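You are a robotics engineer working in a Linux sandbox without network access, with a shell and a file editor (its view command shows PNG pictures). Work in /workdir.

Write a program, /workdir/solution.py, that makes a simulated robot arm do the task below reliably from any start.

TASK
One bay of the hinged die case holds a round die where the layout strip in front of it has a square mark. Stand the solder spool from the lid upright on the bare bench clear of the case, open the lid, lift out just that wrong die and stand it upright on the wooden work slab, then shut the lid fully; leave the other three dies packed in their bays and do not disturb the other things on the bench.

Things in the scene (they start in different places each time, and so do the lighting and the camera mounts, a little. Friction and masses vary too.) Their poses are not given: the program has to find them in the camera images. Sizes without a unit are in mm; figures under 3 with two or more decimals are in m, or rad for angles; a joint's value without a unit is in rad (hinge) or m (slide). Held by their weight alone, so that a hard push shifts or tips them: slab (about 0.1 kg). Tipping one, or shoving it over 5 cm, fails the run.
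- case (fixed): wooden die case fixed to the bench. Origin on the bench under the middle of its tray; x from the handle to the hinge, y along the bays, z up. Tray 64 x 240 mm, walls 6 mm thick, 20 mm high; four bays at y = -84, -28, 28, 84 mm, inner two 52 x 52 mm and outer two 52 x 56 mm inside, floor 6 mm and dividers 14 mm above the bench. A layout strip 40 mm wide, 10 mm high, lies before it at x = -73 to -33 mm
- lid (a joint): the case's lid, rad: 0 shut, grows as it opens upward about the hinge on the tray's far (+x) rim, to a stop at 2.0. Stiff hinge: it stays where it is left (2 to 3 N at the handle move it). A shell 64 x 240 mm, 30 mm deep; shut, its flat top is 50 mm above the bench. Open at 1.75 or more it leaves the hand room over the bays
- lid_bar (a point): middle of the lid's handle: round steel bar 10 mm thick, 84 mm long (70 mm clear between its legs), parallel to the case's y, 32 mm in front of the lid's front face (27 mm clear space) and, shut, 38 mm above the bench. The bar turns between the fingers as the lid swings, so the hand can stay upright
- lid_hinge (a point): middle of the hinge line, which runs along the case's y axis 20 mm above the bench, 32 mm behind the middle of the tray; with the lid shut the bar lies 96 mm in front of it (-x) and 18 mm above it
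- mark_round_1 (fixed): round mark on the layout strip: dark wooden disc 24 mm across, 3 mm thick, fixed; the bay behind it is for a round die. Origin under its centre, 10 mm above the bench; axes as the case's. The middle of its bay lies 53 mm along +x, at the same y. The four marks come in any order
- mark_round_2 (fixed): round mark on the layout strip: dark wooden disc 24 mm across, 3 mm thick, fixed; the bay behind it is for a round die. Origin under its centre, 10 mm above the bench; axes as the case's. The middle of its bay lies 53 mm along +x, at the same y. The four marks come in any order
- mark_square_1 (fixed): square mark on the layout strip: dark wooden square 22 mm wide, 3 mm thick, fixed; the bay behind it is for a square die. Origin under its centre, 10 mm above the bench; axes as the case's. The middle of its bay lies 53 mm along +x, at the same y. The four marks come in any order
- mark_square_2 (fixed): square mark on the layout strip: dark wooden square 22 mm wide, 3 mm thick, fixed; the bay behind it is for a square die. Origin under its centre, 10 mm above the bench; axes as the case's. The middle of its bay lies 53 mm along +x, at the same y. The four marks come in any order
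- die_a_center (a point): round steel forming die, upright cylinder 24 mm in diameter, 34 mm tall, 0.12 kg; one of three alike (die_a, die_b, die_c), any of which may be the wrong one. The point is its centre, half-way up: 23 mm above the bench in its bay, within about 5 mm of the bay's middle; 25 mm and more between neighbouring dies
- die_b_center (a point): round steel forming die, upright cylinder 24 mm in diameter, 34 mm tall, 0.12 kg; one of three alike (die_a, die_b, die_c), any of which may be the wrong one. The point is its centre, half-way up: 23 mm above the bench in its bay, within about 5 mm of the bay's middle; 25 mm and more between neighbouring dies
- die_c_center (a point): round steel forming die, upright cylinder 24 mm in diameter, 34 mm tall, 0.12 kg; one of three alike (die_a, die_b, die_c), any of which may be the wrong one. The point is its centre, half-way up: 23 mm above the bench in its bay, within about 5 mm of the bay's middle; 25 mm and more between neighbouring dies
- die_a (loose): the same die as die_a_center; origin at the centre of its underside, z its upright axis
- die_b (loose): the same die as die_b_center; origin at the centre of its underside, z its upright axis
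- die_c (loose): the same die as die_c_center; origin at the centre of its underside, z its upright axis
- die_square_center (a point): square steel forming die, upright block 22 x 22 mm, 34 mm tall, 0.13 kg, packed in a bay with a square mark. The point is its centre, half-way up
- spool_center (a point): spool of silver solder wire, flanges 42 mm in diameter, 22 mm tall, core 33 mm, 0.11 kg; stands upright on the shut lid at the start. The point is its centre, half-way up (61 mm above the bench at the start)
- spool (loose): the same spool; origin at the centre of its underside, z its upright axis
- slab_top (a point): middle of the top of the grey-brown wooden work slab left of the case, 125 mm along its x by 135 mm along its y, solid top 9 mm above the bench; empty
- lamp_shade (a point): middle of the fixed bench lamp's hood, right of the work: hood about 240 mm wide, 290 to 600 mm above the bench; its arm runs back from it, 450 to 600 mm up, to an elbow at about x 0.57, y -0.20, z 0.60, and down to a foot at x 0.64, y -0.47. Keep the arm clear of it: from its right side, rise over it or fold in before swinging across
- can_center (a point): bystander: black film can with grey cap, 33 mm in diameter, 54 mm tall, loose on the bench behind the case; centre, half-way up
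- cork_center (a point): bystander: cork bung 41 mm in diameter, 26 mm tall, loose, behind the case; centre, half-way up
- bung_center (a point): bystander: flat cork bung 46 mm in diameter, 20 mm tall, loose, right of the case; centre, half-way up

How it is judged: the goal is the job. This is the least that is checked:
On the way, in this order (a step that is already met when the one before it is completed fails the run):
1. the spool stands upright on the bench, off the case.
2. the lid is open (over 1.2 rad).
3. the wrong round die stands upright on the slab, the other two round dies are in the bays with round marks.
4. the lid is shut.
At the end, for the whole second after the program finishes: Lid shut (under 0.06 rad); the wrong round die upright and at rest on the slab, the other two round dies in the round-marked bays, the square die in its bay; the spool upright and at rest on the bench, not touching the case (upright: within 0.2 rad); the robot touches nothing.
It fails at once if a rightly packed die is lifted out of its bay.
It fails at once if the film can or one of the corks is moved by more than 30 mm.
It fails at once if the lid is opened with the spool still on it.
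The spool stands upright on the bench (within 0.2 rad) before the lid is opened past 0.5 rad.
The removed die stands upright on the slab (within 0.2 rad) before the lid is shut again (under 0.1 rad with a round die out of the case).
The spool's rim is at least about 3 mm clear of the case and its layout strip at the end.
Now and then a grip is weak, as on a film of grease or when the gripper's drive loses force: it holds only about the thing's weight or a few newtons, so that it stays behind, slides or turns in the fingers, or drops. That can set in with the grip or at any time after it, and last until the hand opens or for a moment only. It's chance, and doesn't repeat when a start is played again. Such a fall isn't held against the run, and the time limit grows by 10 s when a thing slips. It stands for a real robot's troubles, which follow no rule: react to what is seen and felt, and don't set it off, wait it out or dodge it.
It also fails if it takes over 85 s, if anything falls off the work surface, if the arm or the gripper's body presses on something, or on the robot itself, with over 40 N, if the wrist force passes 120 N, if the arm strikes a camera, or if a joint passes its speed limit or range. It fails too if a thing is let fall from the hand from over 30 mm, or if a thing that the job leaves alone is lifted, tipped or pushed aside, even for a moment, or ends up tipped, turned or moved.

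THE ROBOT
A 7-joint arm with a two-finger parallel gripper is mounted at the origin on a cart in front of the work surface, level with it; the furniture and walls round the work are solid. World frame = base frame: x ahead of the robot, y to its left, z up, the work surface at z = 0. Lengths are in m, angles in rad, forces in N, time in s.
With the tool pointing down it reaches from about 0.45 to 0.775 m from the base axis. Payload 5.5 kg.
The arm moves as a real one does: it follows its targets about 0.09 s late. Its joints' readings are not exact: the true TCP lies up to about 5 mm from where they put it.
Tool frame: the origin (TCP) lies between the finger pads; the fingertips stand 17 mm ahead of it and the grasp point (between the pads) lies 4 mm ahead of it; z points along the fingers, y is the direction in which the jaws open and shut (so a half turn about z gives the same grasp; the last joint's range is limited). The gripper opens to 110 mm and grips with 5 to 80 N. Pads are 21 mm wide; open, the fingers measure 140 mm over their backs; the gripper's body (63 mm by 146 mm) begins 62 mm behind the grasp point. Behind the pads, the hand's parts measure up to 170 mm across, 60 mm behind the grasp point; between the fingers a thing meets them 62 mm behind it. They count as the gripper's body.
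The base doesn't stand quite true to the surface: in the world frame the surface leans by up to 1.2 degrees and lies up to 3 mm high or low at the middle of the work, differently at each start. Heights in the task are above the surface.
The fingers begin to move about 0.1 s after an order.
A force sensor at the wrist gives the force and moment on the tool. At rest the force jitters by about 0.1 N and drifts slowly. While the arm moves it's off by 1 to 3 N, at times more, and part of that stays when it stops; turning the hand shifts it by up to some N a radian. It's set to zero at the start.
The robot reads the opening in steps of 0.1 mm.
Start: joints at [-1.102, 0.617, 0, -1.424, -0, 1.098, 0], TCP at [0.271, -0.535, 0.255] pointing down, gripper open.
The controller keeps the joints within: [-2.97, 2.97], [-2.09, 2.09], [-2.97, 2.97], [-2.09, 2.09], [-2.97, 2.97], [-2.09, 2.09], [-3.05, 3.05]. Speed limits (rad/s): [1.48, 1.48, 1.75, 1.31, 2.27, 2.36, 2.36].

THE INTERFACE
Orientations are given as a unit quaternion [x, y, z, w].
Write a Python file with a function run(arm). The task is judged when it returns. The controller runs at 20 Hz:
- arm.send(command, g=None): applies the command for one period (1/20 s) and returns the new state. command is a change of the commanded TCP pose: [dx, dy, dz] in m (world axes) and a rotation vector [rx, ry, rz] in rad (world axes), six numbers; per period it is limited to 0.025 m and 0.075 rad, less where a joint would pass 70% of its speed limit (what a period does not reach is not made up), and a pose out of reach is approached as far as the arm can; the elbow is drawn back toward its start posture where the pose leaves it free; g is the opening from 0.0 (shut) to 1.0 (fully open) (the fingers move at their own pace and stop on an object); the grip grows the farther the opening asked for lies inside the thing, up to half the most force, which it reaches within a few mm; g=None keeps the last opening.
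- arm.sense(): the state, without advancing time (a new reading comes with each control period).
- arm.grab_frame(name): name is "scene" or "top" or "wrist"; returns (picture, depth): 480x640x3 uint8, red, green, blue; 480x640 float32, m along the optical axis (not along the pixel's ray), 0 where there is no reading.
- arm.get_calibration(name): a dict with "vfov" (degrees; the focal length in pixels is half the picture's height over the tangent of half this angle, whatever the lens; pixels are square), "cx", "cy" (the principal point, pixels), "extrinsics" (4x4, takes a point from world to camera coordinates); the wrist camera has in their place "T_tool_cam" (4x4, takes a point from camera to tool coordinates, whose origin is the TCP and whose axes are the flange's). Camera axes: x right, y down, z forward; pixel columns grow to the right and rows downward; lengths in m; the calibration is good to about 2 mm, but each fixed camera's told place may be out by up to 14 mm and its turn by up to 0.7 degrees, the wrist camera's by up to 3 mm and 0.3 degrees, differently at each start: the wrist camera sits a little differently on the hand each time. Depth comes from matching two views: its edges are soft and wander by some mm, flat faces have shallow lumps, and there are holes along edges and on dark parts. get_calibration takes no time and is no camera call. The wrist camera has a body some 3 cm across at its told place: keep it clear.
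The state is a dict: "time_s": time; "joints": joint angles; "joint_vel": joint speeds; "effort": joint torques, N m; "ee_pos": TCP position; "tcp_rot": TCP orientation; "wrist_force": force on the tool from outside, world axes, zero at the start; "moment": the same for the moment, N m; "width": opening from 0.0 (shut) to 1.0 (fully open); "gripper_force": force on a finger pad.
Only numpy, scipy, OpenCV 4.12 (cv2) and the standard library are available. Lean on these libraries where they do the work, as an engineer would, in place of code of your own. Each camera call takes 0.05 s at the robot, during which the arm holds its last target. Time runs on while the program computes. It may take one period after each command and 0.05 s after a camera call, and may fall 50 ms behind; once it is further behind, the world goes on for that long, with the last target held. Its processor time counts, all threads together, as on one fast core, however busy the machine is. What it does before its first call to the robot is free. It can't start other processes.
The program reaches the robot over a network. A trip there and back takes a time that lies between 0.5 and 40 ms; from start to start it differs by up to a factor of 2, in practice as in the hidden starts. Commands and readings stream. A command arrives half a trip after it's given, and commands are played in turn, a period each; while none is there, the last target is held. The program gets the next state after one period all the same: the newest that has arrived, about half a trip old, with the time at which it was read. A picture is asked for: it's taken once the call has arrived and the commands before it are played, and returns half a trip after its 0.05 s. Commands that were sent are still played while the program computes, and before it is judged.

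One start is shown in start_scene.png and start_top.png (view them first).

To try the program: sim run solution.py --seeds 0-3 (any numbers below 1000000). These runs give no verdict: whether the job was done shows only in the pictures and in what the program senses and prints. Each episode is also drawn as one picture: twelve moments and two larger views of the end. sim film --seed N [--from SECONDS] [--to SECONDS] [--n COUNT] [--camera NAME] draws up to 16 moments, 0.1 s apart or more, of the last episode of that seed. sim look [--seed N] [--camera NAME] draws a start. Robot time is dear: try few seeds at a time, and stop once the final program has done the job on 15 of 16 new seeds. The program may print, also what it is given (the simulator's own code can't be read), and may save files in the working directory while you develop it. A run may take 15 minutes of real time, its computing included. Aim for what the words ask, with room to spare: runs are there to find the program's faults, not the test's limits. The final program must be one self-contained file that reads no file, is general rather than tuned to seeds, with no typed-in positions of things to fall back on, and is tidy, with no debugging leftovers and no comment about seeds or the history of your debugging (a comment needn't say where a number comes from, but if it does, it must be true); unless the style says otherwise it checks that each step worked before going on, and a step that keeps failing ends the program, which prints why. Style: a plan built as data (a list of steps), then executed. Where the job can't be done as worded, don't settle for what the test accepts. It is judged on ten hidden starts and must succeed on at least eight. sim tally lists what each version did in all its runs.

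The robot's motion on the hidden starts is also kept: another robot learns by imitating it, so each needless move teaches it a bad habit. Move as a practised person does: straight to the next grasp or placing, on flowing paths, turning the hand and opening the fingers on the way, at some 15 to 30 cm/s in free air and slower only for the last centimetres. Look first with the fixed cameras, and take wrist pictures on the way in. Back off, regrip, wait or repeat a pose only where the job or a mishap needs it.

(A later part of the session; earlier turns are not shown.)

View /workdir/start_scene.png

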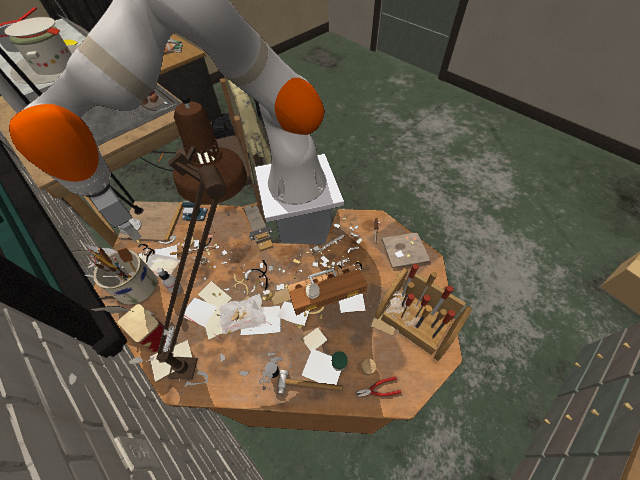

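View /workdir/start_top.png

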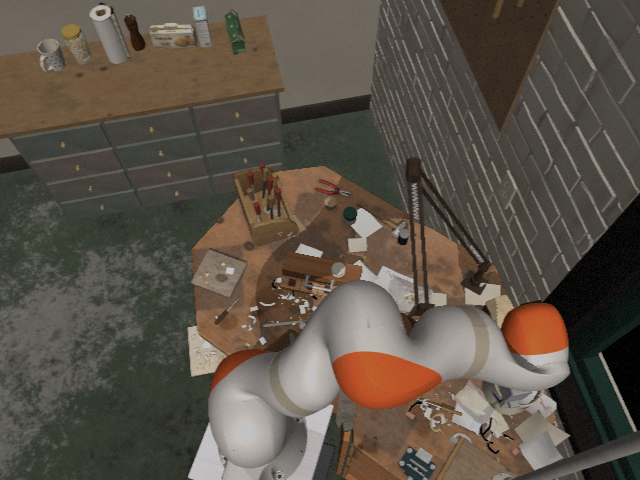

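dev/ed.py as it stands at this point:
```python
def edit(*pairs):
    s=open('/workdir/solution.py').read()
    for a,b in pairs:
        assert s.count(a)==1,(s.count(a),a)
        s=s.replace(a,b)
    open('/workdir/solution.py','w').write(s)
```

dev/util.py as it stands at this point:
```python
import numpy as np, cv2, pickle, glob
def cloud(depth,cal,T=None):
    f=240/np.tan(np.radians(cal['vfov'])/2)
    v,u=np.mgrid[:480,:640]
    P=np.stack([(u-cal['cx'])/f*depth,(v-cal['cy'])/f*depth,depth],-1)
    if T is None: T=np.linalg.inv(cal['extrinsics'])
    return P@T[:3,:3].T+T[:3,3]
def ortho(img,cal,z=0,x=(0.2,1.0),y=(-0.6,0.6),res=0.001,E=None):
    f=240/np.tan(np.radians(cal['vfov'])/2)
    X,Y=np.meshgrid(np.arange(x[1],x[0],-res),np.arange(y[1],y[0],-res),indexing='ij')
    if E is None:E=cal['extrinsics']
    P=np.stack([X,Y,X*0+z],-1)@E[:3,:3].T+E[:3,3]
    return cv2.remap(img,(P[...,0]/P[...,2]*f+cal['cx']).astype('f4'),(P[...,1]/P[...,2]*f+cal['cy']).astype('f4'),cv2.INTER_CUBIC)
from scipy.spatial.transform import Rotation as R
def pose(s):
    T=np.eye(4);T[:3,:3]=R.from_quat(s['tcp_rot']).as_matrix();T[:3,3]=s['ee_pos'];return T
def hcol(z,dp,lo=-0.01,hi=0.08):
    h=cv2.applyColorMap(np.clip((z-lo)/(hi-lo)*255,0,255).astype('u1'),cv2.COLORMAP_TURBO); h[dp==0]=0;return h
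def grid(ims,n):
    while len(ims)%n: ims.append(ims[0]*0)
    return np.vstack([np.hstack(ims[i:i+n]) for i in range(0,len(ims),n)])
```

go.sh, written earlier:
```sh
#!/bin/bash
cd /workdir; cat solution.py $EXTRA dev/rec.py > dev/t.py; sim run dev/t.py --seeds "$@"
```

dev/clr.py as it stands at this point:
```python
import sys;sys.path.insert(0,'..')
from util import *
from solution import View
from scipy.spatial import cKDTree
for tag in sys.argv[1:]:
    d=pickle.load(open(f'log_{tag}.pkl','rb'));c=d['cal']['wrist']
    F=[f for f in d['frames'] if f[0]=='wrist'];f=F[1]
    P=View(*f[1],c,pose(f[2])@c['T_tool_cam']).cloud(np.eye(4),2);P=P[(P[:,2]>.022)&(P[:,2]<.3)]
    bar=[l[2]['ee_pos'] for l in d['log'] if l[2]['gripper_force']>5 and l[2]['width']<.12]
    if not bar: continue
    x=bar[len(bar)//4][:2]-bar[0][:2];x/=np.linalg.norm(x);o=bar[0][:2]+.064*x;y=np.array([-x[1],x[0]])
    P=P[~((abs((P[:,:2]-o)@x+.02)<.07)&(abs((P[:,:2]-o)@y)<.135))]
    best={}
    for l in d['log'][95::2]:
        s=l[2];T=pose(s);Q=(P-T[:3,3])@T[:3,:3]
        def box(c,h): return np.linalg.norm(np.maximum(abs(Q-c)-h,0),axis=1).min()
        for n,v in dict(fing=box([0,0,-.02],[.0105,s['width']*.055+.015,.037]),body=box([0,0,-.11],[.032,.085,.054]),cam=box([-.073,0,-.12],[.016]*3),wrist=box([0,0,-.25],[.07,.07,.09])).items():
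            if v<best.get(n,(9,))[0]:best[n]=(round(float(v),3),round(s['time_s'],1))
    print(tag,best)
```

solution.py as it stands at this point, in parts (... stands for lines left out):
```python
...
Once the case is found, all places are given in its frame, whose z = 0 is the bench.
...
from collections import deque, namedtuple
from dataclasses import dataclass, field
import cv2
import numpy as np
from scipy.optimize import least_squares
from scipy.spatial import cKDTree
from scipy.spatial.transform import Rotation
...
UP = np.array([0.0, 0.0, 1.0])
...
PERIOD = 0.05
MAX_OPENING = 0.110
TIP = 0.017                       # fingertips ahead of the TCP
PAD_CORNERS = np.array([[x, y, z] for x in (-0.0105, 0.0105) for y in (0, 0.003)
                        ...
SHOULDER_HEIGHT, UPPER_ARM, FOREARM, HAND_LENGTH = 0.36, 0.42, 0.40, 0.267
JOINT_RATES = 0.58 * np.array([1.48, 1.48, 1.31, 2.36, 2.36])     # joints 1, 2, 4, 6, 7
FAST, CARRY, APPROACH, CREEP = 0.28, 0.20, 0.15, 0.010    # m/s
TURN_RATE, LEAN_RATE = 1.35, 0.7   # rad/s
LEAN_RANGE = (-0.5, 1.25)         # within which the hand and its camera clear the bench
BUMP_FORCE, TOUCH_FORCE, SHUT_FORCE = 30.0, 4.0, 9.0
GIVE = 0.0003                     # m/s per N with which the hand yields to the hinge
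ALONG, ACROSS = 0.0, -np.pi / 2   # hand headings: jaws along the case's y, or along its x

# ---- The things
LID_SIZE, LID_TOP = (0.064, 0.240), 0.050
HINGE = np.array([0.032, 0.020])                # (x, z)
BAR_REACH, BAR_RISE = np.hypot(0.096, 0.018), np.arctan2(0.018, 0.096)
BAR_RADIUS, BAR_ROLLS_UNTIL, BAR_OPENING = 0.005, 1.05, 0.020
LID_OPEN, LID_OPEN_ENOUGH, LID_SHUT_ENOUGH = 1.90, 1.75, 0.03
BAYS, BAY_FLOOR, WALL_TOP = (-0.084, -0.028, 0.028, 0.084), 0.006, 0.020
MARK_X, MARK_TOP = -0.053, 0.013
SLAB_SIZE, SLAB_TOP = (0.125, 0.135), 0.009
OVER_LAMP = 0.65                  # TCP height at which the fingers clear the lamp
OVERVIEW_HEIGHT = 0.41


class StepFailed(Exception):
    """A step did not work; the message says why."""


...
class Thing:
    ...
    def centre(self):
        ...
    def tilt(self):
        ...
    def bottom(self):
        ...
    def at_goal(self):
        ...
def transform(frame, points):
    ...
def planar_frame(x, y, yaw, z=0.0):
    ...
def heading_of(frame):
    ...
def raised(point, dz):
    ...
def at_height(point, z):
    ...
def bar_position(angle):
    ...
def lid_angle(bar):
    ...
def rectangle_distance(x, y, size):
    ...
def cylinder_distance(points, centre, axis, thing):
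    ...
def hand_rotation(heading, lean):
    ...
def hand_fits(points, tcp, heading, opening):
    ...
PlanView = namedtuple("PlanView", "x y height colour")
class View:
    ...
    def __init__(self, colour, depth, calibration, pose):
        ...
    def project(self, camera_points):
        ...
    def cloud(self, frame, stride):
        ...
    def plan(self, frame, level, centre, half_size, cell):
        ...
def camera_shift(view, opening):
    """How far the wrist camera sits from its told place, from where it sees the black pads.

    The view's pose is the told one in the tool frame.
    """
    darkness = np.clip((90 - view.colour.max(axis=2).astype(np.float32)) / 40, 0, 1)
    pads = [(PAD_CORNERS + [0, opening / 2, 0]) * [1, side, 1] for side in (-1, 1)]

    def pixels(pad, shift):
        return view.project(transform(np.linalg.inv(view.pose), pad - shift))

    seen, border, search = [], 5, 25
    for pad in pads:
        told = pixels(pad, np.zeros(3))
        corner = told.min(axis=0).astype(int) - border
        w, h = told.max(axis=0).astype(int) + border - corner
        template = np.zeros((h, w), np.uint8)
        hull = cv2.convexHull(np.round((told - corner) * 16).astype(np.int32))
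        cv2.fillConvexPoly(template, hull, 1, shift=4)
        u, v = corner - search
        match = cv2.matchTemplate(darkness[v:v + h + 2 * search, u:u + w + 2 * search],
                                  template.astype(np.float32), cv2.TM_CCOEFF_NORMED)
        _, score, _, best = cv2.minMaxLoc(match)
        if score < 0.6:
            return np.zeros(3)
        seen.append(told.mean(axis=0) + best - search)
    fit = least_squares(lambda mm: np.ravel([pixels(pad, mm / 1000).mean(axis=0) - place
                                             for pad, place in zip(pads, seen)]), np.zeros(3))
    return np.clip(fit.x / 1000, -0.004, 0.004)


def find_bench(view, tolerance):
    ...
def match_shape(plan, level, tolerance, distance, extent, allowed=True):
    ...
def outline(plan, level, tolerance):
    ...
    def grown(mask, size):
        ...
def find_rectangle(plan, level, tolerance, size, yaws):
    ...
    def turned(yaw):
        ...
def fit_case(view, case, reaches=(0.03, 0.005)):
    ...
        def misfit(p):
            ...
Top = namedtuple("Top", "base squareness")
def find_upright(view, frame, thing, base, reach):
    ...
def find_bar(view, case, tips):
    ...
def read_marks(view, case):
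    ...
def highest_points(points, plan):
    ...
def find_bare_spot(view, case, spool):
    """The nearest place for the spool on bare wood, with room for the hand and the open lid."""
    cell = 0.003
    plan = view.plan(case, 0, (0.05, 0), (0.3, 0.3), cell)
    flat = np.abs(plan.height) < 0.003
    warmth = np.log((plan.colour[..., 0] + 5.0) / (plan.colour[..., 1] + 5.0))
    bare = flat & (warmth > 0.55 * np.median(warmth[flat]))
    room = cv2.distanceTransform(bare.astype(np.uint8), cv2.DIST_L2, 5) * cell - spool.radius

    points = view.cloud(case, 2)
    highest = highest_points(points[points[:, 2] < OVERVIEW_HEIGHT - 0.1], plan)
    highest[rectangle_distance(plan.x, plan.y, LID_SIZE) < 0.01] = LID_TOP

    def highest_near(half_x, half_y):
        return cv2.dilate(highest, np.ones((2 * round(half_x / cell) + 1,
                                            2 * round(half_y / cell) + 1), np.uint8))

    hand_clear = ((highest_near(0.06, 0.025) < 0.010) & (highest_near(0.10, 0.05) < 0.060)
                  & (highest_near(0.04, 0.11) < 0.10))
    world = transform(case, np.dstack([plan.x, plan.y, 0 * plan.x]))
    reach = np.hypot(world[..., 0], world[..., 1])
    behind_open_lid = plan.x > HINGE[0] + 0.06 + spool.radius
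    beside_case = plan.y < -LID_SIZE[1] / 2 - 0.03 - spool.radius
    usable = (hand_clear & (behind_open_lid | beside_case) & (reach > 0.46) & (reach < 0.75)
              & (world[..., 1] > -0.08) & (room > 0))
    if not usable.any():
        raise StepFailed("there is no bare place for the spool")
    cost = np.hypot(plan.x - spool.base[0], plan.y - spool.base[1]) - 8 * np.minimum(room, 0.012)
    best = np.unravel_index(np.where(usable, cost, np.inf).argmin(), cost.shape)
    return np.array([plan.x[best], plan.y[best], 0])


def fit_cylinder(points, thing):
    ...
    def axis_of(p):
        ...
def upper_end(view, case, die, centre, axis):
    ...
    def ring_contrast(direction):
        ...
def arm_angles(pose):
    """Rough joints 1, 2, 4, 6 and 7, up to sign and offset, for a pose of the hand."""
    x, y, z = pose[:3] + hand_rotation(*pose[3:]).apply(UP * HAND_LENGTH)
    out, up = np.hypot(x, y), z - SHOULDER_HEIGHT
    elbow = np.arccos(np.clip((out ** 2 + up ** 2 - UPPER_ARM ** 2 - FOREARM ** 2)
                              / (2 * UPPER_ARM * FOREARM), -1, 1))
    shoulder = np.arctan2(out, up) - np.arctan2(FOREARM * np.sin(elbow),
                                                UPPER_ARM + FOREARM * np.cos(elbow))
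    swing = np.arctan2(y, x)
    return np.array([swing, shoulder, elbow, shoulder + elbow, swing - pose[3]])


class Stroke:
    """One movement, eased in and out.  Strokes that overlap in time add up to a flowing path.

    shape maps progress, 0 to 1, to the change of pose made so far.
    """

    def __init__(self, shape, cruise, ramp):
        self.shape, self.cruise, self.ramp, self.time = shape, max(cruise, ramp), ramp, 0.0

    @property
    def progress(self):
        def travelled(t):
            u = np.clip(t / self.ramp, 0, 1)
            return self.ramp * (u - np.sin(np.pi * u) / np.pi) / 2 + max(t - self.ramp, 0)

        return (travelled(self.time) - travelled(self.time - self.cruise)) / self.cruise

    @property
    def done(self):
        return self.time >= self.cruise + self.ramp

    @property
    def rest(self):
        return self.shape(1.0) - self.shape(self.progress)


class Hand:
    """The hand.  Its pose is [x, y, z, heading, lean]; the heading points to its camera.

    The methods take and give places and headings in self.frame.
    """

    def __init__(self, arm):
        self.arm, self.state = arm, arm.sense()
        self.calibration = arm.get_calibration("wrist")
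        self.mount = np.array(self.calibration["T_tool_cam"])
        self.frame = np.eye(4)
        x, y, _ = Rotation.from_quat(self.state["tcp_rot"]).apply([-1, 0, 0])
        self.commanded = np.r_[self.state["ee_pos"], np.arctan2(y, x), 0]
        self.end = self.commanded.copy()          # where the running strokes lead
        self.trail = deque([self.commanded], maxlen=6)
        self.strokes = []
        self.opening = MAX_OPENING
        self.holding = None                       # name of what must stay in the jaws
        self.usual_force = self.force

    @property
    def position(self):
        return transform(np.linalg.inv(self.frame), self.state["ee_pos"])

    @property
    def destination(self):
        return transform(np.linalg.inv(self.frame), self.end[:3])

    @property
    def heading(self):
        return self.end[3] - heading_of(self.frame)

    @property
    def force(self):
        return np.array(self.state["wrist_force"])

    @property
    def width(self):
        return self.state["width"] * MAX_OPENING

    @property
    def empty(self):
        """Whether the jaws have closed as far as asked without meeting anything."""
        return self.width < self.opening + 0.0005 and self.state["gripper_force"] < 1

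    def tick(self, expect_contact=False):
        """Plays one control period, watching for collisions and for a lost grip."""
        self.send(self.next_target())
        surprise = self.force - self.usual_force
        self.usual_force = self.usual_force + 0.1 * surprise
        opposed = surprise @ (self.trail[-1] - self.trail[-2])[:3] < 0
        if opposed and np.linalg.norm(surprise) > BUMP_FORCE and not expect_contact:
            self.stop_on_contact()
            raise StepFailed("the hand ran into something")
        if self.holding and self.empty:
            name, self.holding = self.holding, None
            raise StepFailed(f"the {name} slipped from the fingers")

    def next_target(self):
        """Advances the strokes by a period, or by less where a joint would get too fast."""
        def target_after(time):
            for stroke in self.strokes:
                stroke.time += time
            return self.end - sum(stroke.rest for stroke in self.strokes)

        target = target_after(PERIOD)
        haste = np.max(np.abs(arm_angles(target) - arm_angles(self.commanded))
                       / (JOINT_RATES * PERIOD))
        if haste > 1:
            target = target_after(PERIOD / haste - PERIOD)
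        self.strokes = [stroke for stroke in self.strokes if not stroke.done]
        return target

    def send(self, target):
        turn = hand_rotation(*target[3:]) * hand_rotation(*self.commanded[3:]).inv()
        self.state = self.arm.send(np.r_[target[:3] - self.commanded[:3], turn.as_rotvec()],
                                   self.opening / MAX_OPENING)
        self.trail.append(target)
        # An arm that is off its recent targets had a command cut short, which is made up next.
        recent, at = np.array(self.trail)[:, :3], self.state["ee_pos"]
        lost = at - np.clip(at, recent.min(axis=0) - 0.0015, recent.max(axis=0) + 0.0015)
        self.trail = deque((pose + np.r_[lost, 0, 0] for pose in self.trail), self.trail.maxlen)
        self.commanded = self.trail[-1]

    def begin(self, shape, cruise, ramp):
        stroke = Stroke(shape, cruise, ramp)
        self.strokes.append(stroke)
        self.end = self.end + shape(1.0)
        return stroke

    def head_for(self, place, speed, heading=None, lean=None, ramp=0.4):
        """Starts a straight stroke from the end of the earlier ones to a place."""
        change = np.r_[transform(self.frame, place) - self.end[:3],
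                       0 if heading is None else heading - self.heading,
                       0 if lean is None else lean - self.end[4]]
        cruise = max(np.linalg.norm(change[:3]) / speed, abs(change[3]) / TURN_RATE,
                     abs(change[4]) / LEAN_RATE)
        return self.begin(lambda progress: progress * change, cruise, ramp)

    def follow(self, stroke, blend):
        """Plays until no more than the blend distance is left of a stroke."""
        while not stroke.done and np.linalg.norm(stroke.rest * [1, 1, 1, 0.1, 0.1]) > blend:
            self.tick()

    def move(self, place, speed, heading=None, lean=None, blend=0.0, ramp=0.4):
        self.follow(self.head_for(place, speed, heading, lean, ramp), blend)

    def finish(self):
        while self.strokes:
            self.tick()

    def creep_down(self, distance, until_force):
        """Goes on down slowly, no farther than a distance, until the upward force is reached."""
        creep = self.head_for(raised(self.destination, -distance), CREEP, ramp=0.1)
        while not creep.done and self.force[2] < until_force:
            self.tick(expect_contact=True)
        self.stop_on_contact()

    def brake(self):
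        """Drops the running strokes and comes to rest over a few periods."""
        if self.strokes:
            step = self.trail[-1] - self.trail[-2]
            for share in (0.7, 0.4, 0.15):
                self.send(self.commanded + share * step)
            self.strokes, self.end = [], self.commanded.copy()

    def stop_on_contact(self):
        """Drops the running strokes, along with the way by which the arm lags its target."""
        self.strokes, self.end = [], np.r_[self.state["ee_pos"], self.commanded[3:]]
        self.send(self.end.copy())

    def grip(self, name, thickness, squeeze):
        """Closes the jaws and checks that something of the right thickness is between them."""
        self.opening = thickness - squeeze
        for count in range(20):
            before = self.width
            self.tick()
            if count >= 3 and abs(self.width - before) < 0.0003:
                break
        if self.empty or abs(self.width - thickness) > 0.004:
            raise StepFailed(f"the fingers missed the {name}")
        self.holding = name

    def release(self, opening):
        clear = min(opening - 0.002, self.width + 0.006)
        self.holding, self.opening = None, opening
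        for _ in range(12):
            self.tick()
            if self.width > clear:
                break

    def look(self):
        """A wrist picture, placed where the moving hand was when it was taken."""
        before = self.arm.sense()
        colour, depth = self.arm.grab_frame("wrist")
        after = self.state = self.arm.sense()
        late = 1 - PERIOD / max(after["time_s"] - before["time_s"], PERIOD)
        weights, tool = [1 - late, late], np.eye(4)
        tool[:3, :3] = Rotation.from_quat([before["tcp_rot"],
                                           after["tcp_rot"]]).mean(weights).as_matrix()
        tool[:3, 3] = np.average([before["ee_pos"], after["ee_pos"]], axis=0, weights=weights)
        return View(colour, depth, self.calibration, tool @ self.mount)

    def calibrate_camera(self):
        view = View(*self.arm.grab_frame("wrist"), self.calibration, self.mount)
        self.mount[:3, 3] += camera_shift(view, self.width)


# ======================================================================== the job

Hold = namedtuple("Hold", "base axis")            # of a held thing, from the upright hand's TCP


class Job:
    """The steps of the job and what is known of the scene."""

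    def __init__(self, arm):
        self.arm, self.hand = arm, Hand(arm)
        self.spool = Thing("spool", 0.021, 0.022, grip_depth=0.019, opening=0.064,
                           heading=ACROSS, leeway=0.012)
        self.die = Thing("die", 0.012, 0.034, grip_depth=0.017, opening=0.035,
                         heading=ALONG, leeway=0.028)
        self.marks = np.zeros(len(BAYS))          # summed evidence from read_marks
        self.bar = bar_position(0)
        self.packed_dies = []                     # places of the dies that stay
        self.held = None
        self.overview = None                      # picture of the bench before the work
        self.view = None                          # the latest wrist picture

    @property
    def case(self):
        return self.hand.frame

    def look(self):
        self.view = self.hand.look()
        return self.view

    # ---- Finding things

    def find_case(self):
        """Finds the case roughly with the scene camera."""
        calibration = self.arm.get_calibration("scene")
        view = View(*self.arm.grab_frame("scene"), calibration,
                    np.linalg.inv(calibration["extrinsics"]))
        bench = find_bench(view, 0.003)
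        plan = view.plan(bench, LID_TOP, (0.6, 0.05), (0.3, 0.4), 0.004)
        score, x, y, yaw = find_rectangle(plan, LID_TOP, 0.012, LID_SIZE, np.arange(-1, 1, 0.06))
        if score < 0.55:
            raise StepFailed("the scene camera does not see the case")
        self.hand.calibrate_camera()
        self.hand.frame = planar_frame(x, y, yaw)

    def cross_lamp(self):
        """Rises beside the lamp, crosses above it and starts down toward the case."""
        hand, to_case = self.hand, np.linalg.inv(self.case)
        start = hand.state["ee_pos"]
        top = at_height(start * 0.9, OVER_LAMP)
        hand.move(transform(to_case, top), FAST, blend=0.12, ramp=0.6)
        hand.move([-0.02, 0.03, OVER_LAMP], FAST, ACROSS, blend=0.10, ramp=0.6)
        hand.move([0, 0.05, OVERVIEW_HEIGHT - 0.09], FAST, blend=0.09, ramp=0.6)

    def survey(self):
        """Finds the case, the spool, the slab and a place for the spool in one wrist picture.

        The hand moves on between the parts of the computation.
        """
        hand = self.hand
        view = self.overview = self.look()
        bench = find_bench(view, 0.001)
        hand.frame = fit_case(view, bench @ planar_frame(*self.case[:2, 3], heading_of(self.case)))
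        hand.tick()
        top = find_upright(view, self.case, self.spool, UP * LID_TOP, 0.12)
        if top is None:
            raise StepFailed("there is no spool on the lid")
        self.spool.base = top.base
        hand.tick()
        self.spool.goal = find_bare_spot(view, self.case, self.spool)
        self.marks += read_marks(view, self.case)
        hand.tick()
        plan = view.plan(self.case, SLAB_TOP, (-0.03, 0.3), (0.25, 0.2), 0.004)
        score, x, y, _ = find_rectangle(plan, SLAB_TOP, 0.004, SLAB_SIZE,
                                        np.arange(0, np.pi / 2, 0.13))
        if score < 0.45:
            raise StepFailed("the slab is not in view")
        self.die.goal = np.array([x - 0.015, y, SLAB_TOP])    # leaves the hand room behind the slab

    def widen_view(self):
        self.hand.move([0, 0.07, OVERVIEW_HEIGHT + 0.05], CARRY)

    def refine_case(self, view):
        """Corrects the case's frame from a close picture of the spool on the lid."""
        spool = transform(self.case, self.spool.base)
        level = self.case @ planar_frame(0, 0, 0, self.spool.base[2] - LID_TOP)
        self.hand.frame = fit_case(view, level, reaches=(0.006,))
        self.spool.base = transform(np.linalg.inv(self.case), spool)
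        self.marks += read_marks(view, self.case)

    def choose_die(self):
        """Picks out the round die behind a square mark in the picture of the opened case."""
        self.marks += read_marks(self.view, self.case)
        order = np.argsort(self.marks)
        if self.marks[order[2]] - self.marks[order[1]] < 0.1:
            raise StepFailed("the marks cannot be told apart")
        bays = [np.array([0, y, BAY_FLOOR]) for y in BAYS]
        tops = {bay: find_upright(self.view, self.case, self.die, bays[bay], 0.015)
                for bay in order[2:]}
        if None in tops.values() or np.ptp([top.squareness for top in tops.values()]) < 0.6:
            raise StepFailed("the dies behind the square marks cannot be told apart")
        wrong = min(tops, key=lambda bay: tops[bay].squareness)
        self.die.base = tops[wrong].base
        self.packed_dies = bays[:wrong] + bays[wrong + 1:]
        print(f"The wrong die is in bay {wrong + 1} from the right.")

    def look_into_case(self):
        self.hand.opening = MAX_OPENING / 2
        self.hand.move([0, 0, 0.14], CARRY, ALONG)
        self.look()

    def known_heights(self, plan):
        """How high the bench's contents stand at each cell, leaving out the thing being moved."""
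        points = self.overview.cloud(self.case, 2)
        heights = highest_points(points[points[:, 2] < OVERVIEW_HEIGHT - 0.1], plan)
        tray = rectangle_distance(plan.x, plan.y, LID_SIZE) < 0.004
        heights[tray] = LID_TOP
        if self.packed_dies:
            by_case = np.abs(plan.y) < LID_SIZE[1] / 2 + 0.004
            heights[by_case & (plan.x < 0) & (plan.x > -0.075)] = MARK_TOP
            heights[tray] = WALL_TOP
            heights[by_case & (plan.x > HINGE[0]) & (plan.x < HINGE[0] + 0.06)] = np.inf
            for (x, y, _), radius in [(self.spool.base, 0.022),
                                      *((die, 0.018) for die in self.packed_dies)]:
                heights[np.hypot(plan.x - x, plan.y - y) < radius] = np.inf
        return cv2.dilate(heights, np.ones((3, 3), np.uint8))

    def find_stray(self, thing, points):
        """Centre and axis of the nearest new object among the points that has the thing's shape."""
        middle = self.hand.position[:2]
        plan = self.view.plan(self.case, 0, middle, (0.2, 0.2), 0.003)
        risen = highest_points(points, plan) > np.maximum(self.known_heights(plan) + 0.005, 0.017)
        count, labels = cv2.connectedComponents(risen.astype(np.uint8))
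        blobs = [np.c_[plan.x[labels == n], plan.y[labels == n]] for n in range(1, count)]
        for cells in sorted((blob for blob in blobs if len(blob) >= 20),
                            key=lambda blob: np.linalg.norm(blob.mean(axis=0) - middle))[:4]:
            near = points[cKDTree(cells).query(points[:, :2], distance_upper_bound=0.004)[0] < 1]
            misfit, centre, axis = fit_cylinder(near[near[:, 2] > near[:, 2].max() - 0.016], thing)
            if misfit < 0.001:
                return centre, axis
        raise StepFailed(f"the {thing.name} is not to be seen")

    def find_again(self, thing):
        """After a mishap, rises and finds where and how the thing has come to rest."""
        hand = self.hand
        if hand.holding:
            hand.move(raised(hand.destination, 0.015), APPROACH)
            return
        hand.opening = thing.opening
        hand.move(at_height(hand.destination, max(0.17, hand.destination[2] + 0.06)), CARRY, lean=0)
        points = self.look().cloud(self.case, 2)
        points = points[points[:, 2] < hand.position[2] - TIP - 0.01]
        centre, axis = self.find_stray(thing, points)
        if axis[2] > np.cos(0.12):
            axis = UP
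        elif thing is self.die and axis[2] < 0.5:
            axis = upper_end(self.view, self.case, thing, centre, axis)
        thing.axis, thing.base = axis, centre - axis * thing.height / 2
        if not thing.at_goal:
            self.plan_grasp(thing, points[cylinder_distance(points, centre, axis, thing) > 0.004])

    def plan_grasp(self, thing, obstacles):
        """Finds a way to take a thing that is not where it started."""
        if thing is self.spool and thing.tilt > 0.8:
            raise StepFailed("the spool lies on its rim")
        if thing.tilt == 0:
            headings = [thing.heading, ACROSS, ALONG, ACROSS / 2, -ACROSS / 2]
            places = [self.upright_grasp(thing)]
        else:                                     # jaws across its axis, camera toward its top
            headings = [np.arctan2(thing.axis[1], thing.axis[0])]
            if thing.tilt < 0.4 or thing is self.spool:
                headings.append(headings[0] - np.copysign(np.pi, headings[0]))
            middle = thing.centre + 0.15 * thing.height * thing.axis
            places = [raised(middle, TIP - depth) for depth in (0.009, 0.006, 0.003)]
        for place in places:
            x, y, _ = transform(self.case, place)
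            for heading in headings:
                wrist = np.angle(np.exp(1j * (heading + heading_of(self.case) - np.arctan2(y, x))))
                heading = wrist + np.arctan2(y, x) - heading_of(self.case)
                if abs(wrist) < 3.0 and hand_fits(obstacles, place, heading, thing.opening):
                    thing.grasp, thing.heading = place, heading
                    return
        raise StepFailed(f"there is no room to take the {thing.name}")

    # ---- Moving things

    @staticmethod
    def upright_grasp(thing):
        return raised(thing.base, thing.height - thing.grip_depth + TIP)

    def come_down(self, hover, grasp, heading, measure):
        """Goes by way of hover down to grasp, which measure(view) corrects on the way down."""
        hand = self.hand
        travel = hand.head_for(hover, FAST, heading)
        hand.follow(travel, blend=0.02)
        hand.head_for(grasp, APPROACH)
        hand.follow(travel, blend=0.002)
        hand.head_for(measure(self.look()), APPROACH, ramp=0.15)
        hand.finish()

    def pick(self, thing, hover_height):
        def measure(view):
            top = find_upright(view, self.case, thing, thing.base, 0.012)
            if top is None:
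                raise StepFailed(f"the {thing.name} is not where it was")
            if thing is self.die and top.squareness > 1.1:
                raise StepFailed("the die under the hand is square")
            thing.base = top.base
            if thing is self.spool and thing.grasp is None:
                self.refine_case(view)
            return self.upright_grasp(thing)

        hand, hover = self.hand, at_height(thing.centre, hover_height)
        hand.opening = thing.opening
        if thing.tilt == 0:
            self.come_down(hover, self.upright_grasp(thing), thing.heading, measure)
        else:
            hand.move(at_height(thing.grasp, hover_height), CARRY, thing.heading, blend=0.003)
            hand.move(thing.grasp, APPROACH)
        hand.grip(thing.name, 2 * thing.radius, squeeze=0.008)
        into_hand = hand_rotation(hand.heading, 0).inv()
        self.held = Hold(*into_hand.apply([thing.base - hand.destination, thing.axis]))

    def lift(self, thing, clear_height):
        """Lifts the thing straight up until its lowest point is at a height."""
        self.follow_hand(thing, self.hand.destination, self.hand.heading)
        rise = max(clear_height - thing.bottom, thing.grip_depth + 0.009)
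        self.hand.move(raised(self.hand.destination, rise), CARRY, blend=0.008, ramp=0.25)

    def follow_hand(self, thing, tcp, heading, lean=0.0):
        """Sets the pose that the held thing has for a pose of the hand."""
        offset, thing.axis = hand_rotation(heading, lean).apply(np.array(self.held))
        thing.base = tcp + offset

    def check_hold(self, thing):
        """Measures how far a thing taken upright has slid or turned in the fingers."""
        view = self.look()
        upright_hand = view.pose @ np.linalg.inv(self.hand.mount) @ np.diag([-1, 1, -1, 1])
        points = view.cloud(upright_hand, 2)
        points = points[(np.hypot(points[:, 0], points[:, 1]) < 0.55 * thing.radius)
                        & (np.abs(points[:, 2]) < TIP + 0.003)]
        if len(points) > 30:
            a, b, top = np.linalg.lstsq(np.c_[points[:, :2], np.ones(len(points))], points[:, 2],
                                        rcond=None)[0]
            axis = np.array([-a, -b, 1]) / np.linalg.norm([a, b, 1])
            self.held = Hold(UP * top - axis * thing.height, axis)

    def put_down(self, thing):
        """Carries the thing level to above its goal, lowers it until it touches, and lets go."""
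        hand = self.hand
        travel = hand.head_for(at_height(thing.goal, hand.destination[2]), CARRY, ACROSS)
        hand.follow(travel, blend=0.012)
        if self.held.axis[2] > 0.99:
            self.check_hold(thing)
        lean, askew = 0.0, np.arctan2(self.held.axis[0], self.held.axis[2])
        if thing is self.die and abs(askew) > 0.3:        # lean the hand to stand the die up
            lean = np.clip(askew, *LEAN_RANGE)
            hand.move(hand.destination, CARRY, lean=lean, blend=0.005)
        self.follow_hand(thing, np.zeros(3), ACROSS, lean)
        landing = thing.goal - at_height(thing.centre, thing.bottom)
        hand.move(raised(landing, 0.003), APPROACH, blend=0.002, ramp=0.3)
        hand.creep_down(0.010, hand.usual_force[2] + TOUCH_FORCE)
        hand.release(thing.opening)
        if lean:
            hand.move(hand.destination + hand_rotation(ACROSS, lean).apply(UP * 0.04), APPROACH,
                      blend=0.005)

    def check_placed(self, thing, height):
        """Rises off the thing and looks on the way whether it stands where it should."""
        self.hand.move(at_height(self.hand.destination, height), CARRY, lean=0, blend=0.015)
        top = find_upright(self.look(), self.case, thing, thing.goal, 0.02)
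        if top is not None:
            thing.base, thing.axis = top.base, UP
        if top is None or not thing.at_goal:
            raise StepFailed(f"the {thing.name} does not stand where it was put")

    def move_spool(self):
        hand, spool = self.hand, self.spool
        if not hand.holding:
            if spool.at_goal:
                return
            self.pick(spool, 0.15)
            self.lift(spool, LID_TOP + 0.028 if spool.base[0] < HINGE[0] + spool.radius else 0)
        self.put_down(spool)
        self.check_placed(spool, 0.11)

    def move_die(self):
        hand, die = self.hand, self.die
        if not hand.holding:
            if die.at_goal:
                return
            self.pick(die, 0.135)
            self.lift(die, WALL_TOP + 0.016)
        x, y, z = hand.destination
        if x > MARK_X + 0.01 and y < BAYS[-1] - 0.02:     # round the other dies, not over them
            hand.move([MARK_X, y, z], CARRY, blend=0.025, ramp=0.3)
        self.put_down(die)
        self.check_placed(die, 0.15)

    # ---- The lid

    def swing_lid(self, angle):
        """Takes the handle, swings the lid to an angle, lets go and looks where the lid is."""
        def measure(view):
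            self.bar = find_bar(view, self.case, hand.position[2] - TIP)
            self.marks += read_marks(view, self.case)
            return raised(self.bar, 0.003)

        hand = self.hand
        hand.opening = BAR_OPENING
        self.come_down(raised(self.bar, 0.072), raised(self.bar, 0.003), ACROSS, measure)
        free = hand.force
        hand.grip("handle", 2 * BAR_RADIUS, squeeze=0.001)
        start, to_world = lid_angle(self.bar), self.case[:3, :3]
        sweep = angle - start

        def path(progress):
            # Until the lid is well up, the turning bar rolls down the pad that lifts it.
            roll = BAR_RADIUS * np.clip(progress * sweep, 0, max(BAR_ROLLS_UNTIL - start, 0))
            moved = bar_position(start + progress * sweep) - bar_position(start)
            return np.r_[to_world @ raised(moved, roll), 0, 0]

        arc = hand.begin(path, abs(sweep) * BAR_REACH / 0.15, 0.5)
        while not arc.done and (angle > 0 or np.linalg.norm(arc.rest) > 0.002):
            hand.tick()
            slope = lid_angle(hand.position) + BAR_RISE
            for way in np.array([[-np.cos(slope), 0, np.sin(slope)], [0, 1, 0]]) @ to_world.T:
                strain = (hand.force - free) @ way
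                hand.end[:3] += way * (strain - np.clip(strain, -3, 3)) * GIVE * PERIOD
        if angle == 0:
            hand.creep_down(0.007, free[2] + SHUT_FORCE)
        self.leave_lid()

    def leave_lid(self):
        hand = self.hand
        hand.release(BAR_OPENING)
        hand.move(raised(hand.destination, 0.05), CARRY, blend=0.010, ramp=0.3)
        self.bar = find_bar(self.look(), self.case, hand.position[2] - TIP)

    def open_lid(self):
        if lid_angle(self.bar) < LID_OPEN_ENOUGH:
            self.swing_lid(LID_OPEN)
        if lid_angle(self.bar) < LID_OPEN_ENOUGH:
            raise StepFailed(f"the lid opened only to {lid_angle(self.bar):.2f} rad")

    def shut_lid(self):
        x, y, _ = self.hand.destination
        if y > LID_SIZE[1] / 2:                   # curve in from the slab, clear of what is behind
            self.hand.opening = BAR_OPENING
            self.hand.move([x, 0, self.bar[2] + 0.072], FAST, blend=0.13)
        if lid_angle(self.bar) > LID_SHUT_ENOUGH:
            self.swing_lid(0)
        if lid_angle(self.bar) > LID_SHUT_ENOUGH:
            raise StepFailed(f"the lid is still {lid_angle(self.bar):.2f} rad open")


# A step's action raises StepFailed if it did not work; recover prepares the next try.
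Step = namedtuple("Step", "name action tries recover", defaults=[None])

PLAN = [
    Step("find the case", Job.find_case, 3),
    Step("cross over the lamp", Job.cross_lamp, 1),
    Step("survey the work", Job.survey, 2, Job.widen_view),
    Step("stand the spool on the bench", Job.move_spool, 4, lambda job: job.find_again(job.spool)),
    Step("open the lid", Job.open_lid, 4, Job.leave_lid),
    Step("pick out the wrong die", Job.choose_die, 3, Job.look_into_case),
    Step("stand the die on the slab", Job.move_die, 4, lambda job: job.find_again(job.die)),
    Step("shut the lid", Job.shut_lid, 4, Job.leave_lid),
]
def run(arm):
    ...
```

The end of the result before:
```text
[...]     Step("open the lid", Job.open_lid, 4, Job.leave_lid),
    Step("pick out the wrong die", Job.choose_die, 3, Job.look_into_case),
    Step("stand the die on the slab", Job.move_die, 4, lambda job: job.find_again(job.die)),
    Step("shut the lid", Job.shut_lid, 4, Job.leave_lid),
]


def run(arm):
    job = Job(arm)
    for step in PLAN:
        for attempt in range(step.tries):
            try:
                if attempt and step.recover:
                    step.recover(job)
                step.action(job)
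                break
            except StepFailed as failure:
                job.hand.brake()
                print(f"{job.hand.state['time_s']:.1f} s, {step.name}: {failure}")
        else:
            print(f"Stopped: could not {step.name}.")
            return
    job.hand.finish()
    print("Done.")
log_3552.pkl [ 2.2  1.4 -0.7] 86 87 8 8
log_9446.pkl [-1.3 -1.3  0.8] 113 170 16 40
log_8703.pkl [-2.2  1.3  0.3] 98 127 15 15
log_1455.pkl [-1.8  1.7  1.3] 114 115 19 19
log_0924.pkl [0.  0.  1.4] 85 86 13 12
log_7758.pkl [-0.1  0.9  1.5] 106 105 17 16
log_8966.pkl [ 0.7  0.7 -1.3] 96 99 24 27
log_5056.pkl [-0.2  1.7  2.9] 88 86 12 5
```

```bash
cd /workdir/dev; python3 - <<'E'
from ed import edit
edit(("np.clip((90 - view.colour.max(axis=2).astype(np.float32)) / 40, 0, 1)","-np.log(np.clip(view.colour.max(axis=2), 25, 90).astype(np.float32))"),
("1.90, 1.75, 0.03","1.90, 1.75, 0.035"),
("(world[..., 1] > -0.08)","(world[..., 1] > LEFT_OF_LAMP)"),
("OVERVIEW_HEIGHT = 0.41","LEFT_OF_LAMP = -0.08              # least world y at which the arm may work beside the lamp\nOVERVIEW_HEIGHT = 0.41"),
('''    Step("stand the spool on the bench", Job.move_spool, 4, lambda job: job.find_again(job.spool)),''','''    Step("stand the spool on the bench", Job.move_spool, 4, lambda job: job.find_again(job.spool)),'''),
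)
E
python3 - <<'E'
import sys;sys.path.insert(0,'..')
from util import *
from solution import *
for f in glob.glob('log_*.pkl'):
    d=pickle.load(open(f,'rb'));c=d['cal']['wrist'];fr=d['frames'][1][1]
    print(f,[(camera_shift(View((fr[0]*k).clip(0,255).astype('u1'),fr[1],c,c['T_tool_cam']),.11)*1e3).round(1) for k in(1,.6,1.5)])
E
cat > chk.py <<'E'
from util import *
import sys
ims=[]
for tag in sys.argv[1:]:
    d=pickle.load(open(f'log_{tag}.pkl','rb'));F=[f for f in d['frames'] if f[0]=='wrist']
    ims+=[cv2.resize(F[i][1][0][...,::-1],(480,360),interpolation=cv2.INTER_AREA) for i in (4,-3,-2,-1)]
cv2.imwrite('w.png',grid(ims,4))
E
./go.sh 8-11 | tee out.txt; T=$(grep -o 'log [0-9]*' out.txt | cut -c5-); python3 clr.py $T; python3 chk.py $T
```

View /workdir/dev/w.png

```text
log_3552.pkl [array([ 2.2,  1.4, -0.7]), array([ 2.2,  1.4, -0.7]), array([ 2.1,  1.6, -1. ])]
log_9446.pkl [array([-1.3, -1.3,  0.8]), array([-1.4, -1.1,  1.1]), array([-1.3, -1.3,  0.8])]
log_8703.pkl [array([-2.2,  1.3,  0.3]), array([-2. ,  1.1,  0.6]), array([-2.3,  1.1, -0. ])]
log_1455.pkl [array([-1.8,  1.7,  1.3]), array([-1.6,  1.6,  1.6]), array([-1.8,  1.7,  1.3])]
log_0924.pkl [array([0. , 0. , 1.4]), array([0. , 0. , 1.4]), array([-0.1, -0.1,  1.1])]
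log_7758.pkl [array([-0.1,  0.9,  1.5]), array([-0. ,  0.7,  1.8]), array([-0.1,  0.9,  1.5])]
log_8966.pkl [array([ 0.7,  0.7, -1.3]), array([ 0.7,  0.7, -1.3]), array([ 0.7,  0.8, -2.4])]
log_5056.pkl [array([-0.2,  1.6,  2.6]), array([-0.2,  1.7,  2.9]), array([-0.2,  1.6,  2.6])]
seed 8: ran (28.51 s, 0.06 s of it while the program computed)
  peaks (forces smoothed over 0.04 s; joint_speed as a share of its limit): {'wrist_N': 27.85, 'joint_speed': 0.58}
  printed:
    The wrong die is in bay 3 from the right.
    Done.
    log 8782
seed 9: ran (29.37 s, 0.07 s of it while the program computed)
  peaks (forces smoothed over 0.04 s; joint_speed as a share of its limit): {'wrist_N': 24.87, 'joint_speed': 0.59}
  printed:
    The wrong die is in bay 1 from the right.
    Done.
    log 6768
seed 10: ran (29.07 s, 0.07 s of it while the program computed)
  peaks (forces smoothed over 0.04 s; joint_speed as a share of its limit): {'wrist_N': 32.09, 'joint_speed': 0.58}
  printed:
    The wrong die is in bay 2 from the right.
    Done.
    log 7971
seed 11: ran (28.41 s, 0.07 s of it while the program computed)
  peaks (forces smoothed over 0.04 s; joint_speed as a share of its limit): {'wrist_N': 25.11, 'joint_speed': 0.58}
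  printed:
    The wrong die is in bay 4 from the right.
    Done.
    log 7411
seed 8 drawn, picture: /workdir/pics/film_19_8.png
seed 9 drawn, picture: /workdir/pics/film_19_9.png
seed 10 drawn, picture: /workdir/pics/film_19_10.png
seed 11 drawn, picture: /workdir/pics/film_19_11.png
4 run
8782 {'fing': (0.04, 9.7), 'body': (0.03, 9.6), 'cam': (0.091, 9.5), 'wrist': (0.078, 19.3)}
6768 {'fing': (0.032, 9.9), 'body': (0.039, 9.4), 'cam': (0.08, 9.6), 'wrist': (0.068, 9.8)}
7971 {'fing': (0.04, 9.8), 'body': (0.036, 9.5), 'cam': (0.093, 9.5), 'wrist': (0.079, 9.3)}
7411 {'fing': (0.021, 9.7), 'body': (0.014, 18.6), 'cam': (0.054, 17.6), 'wrist': (0.046, 18.8)}
```

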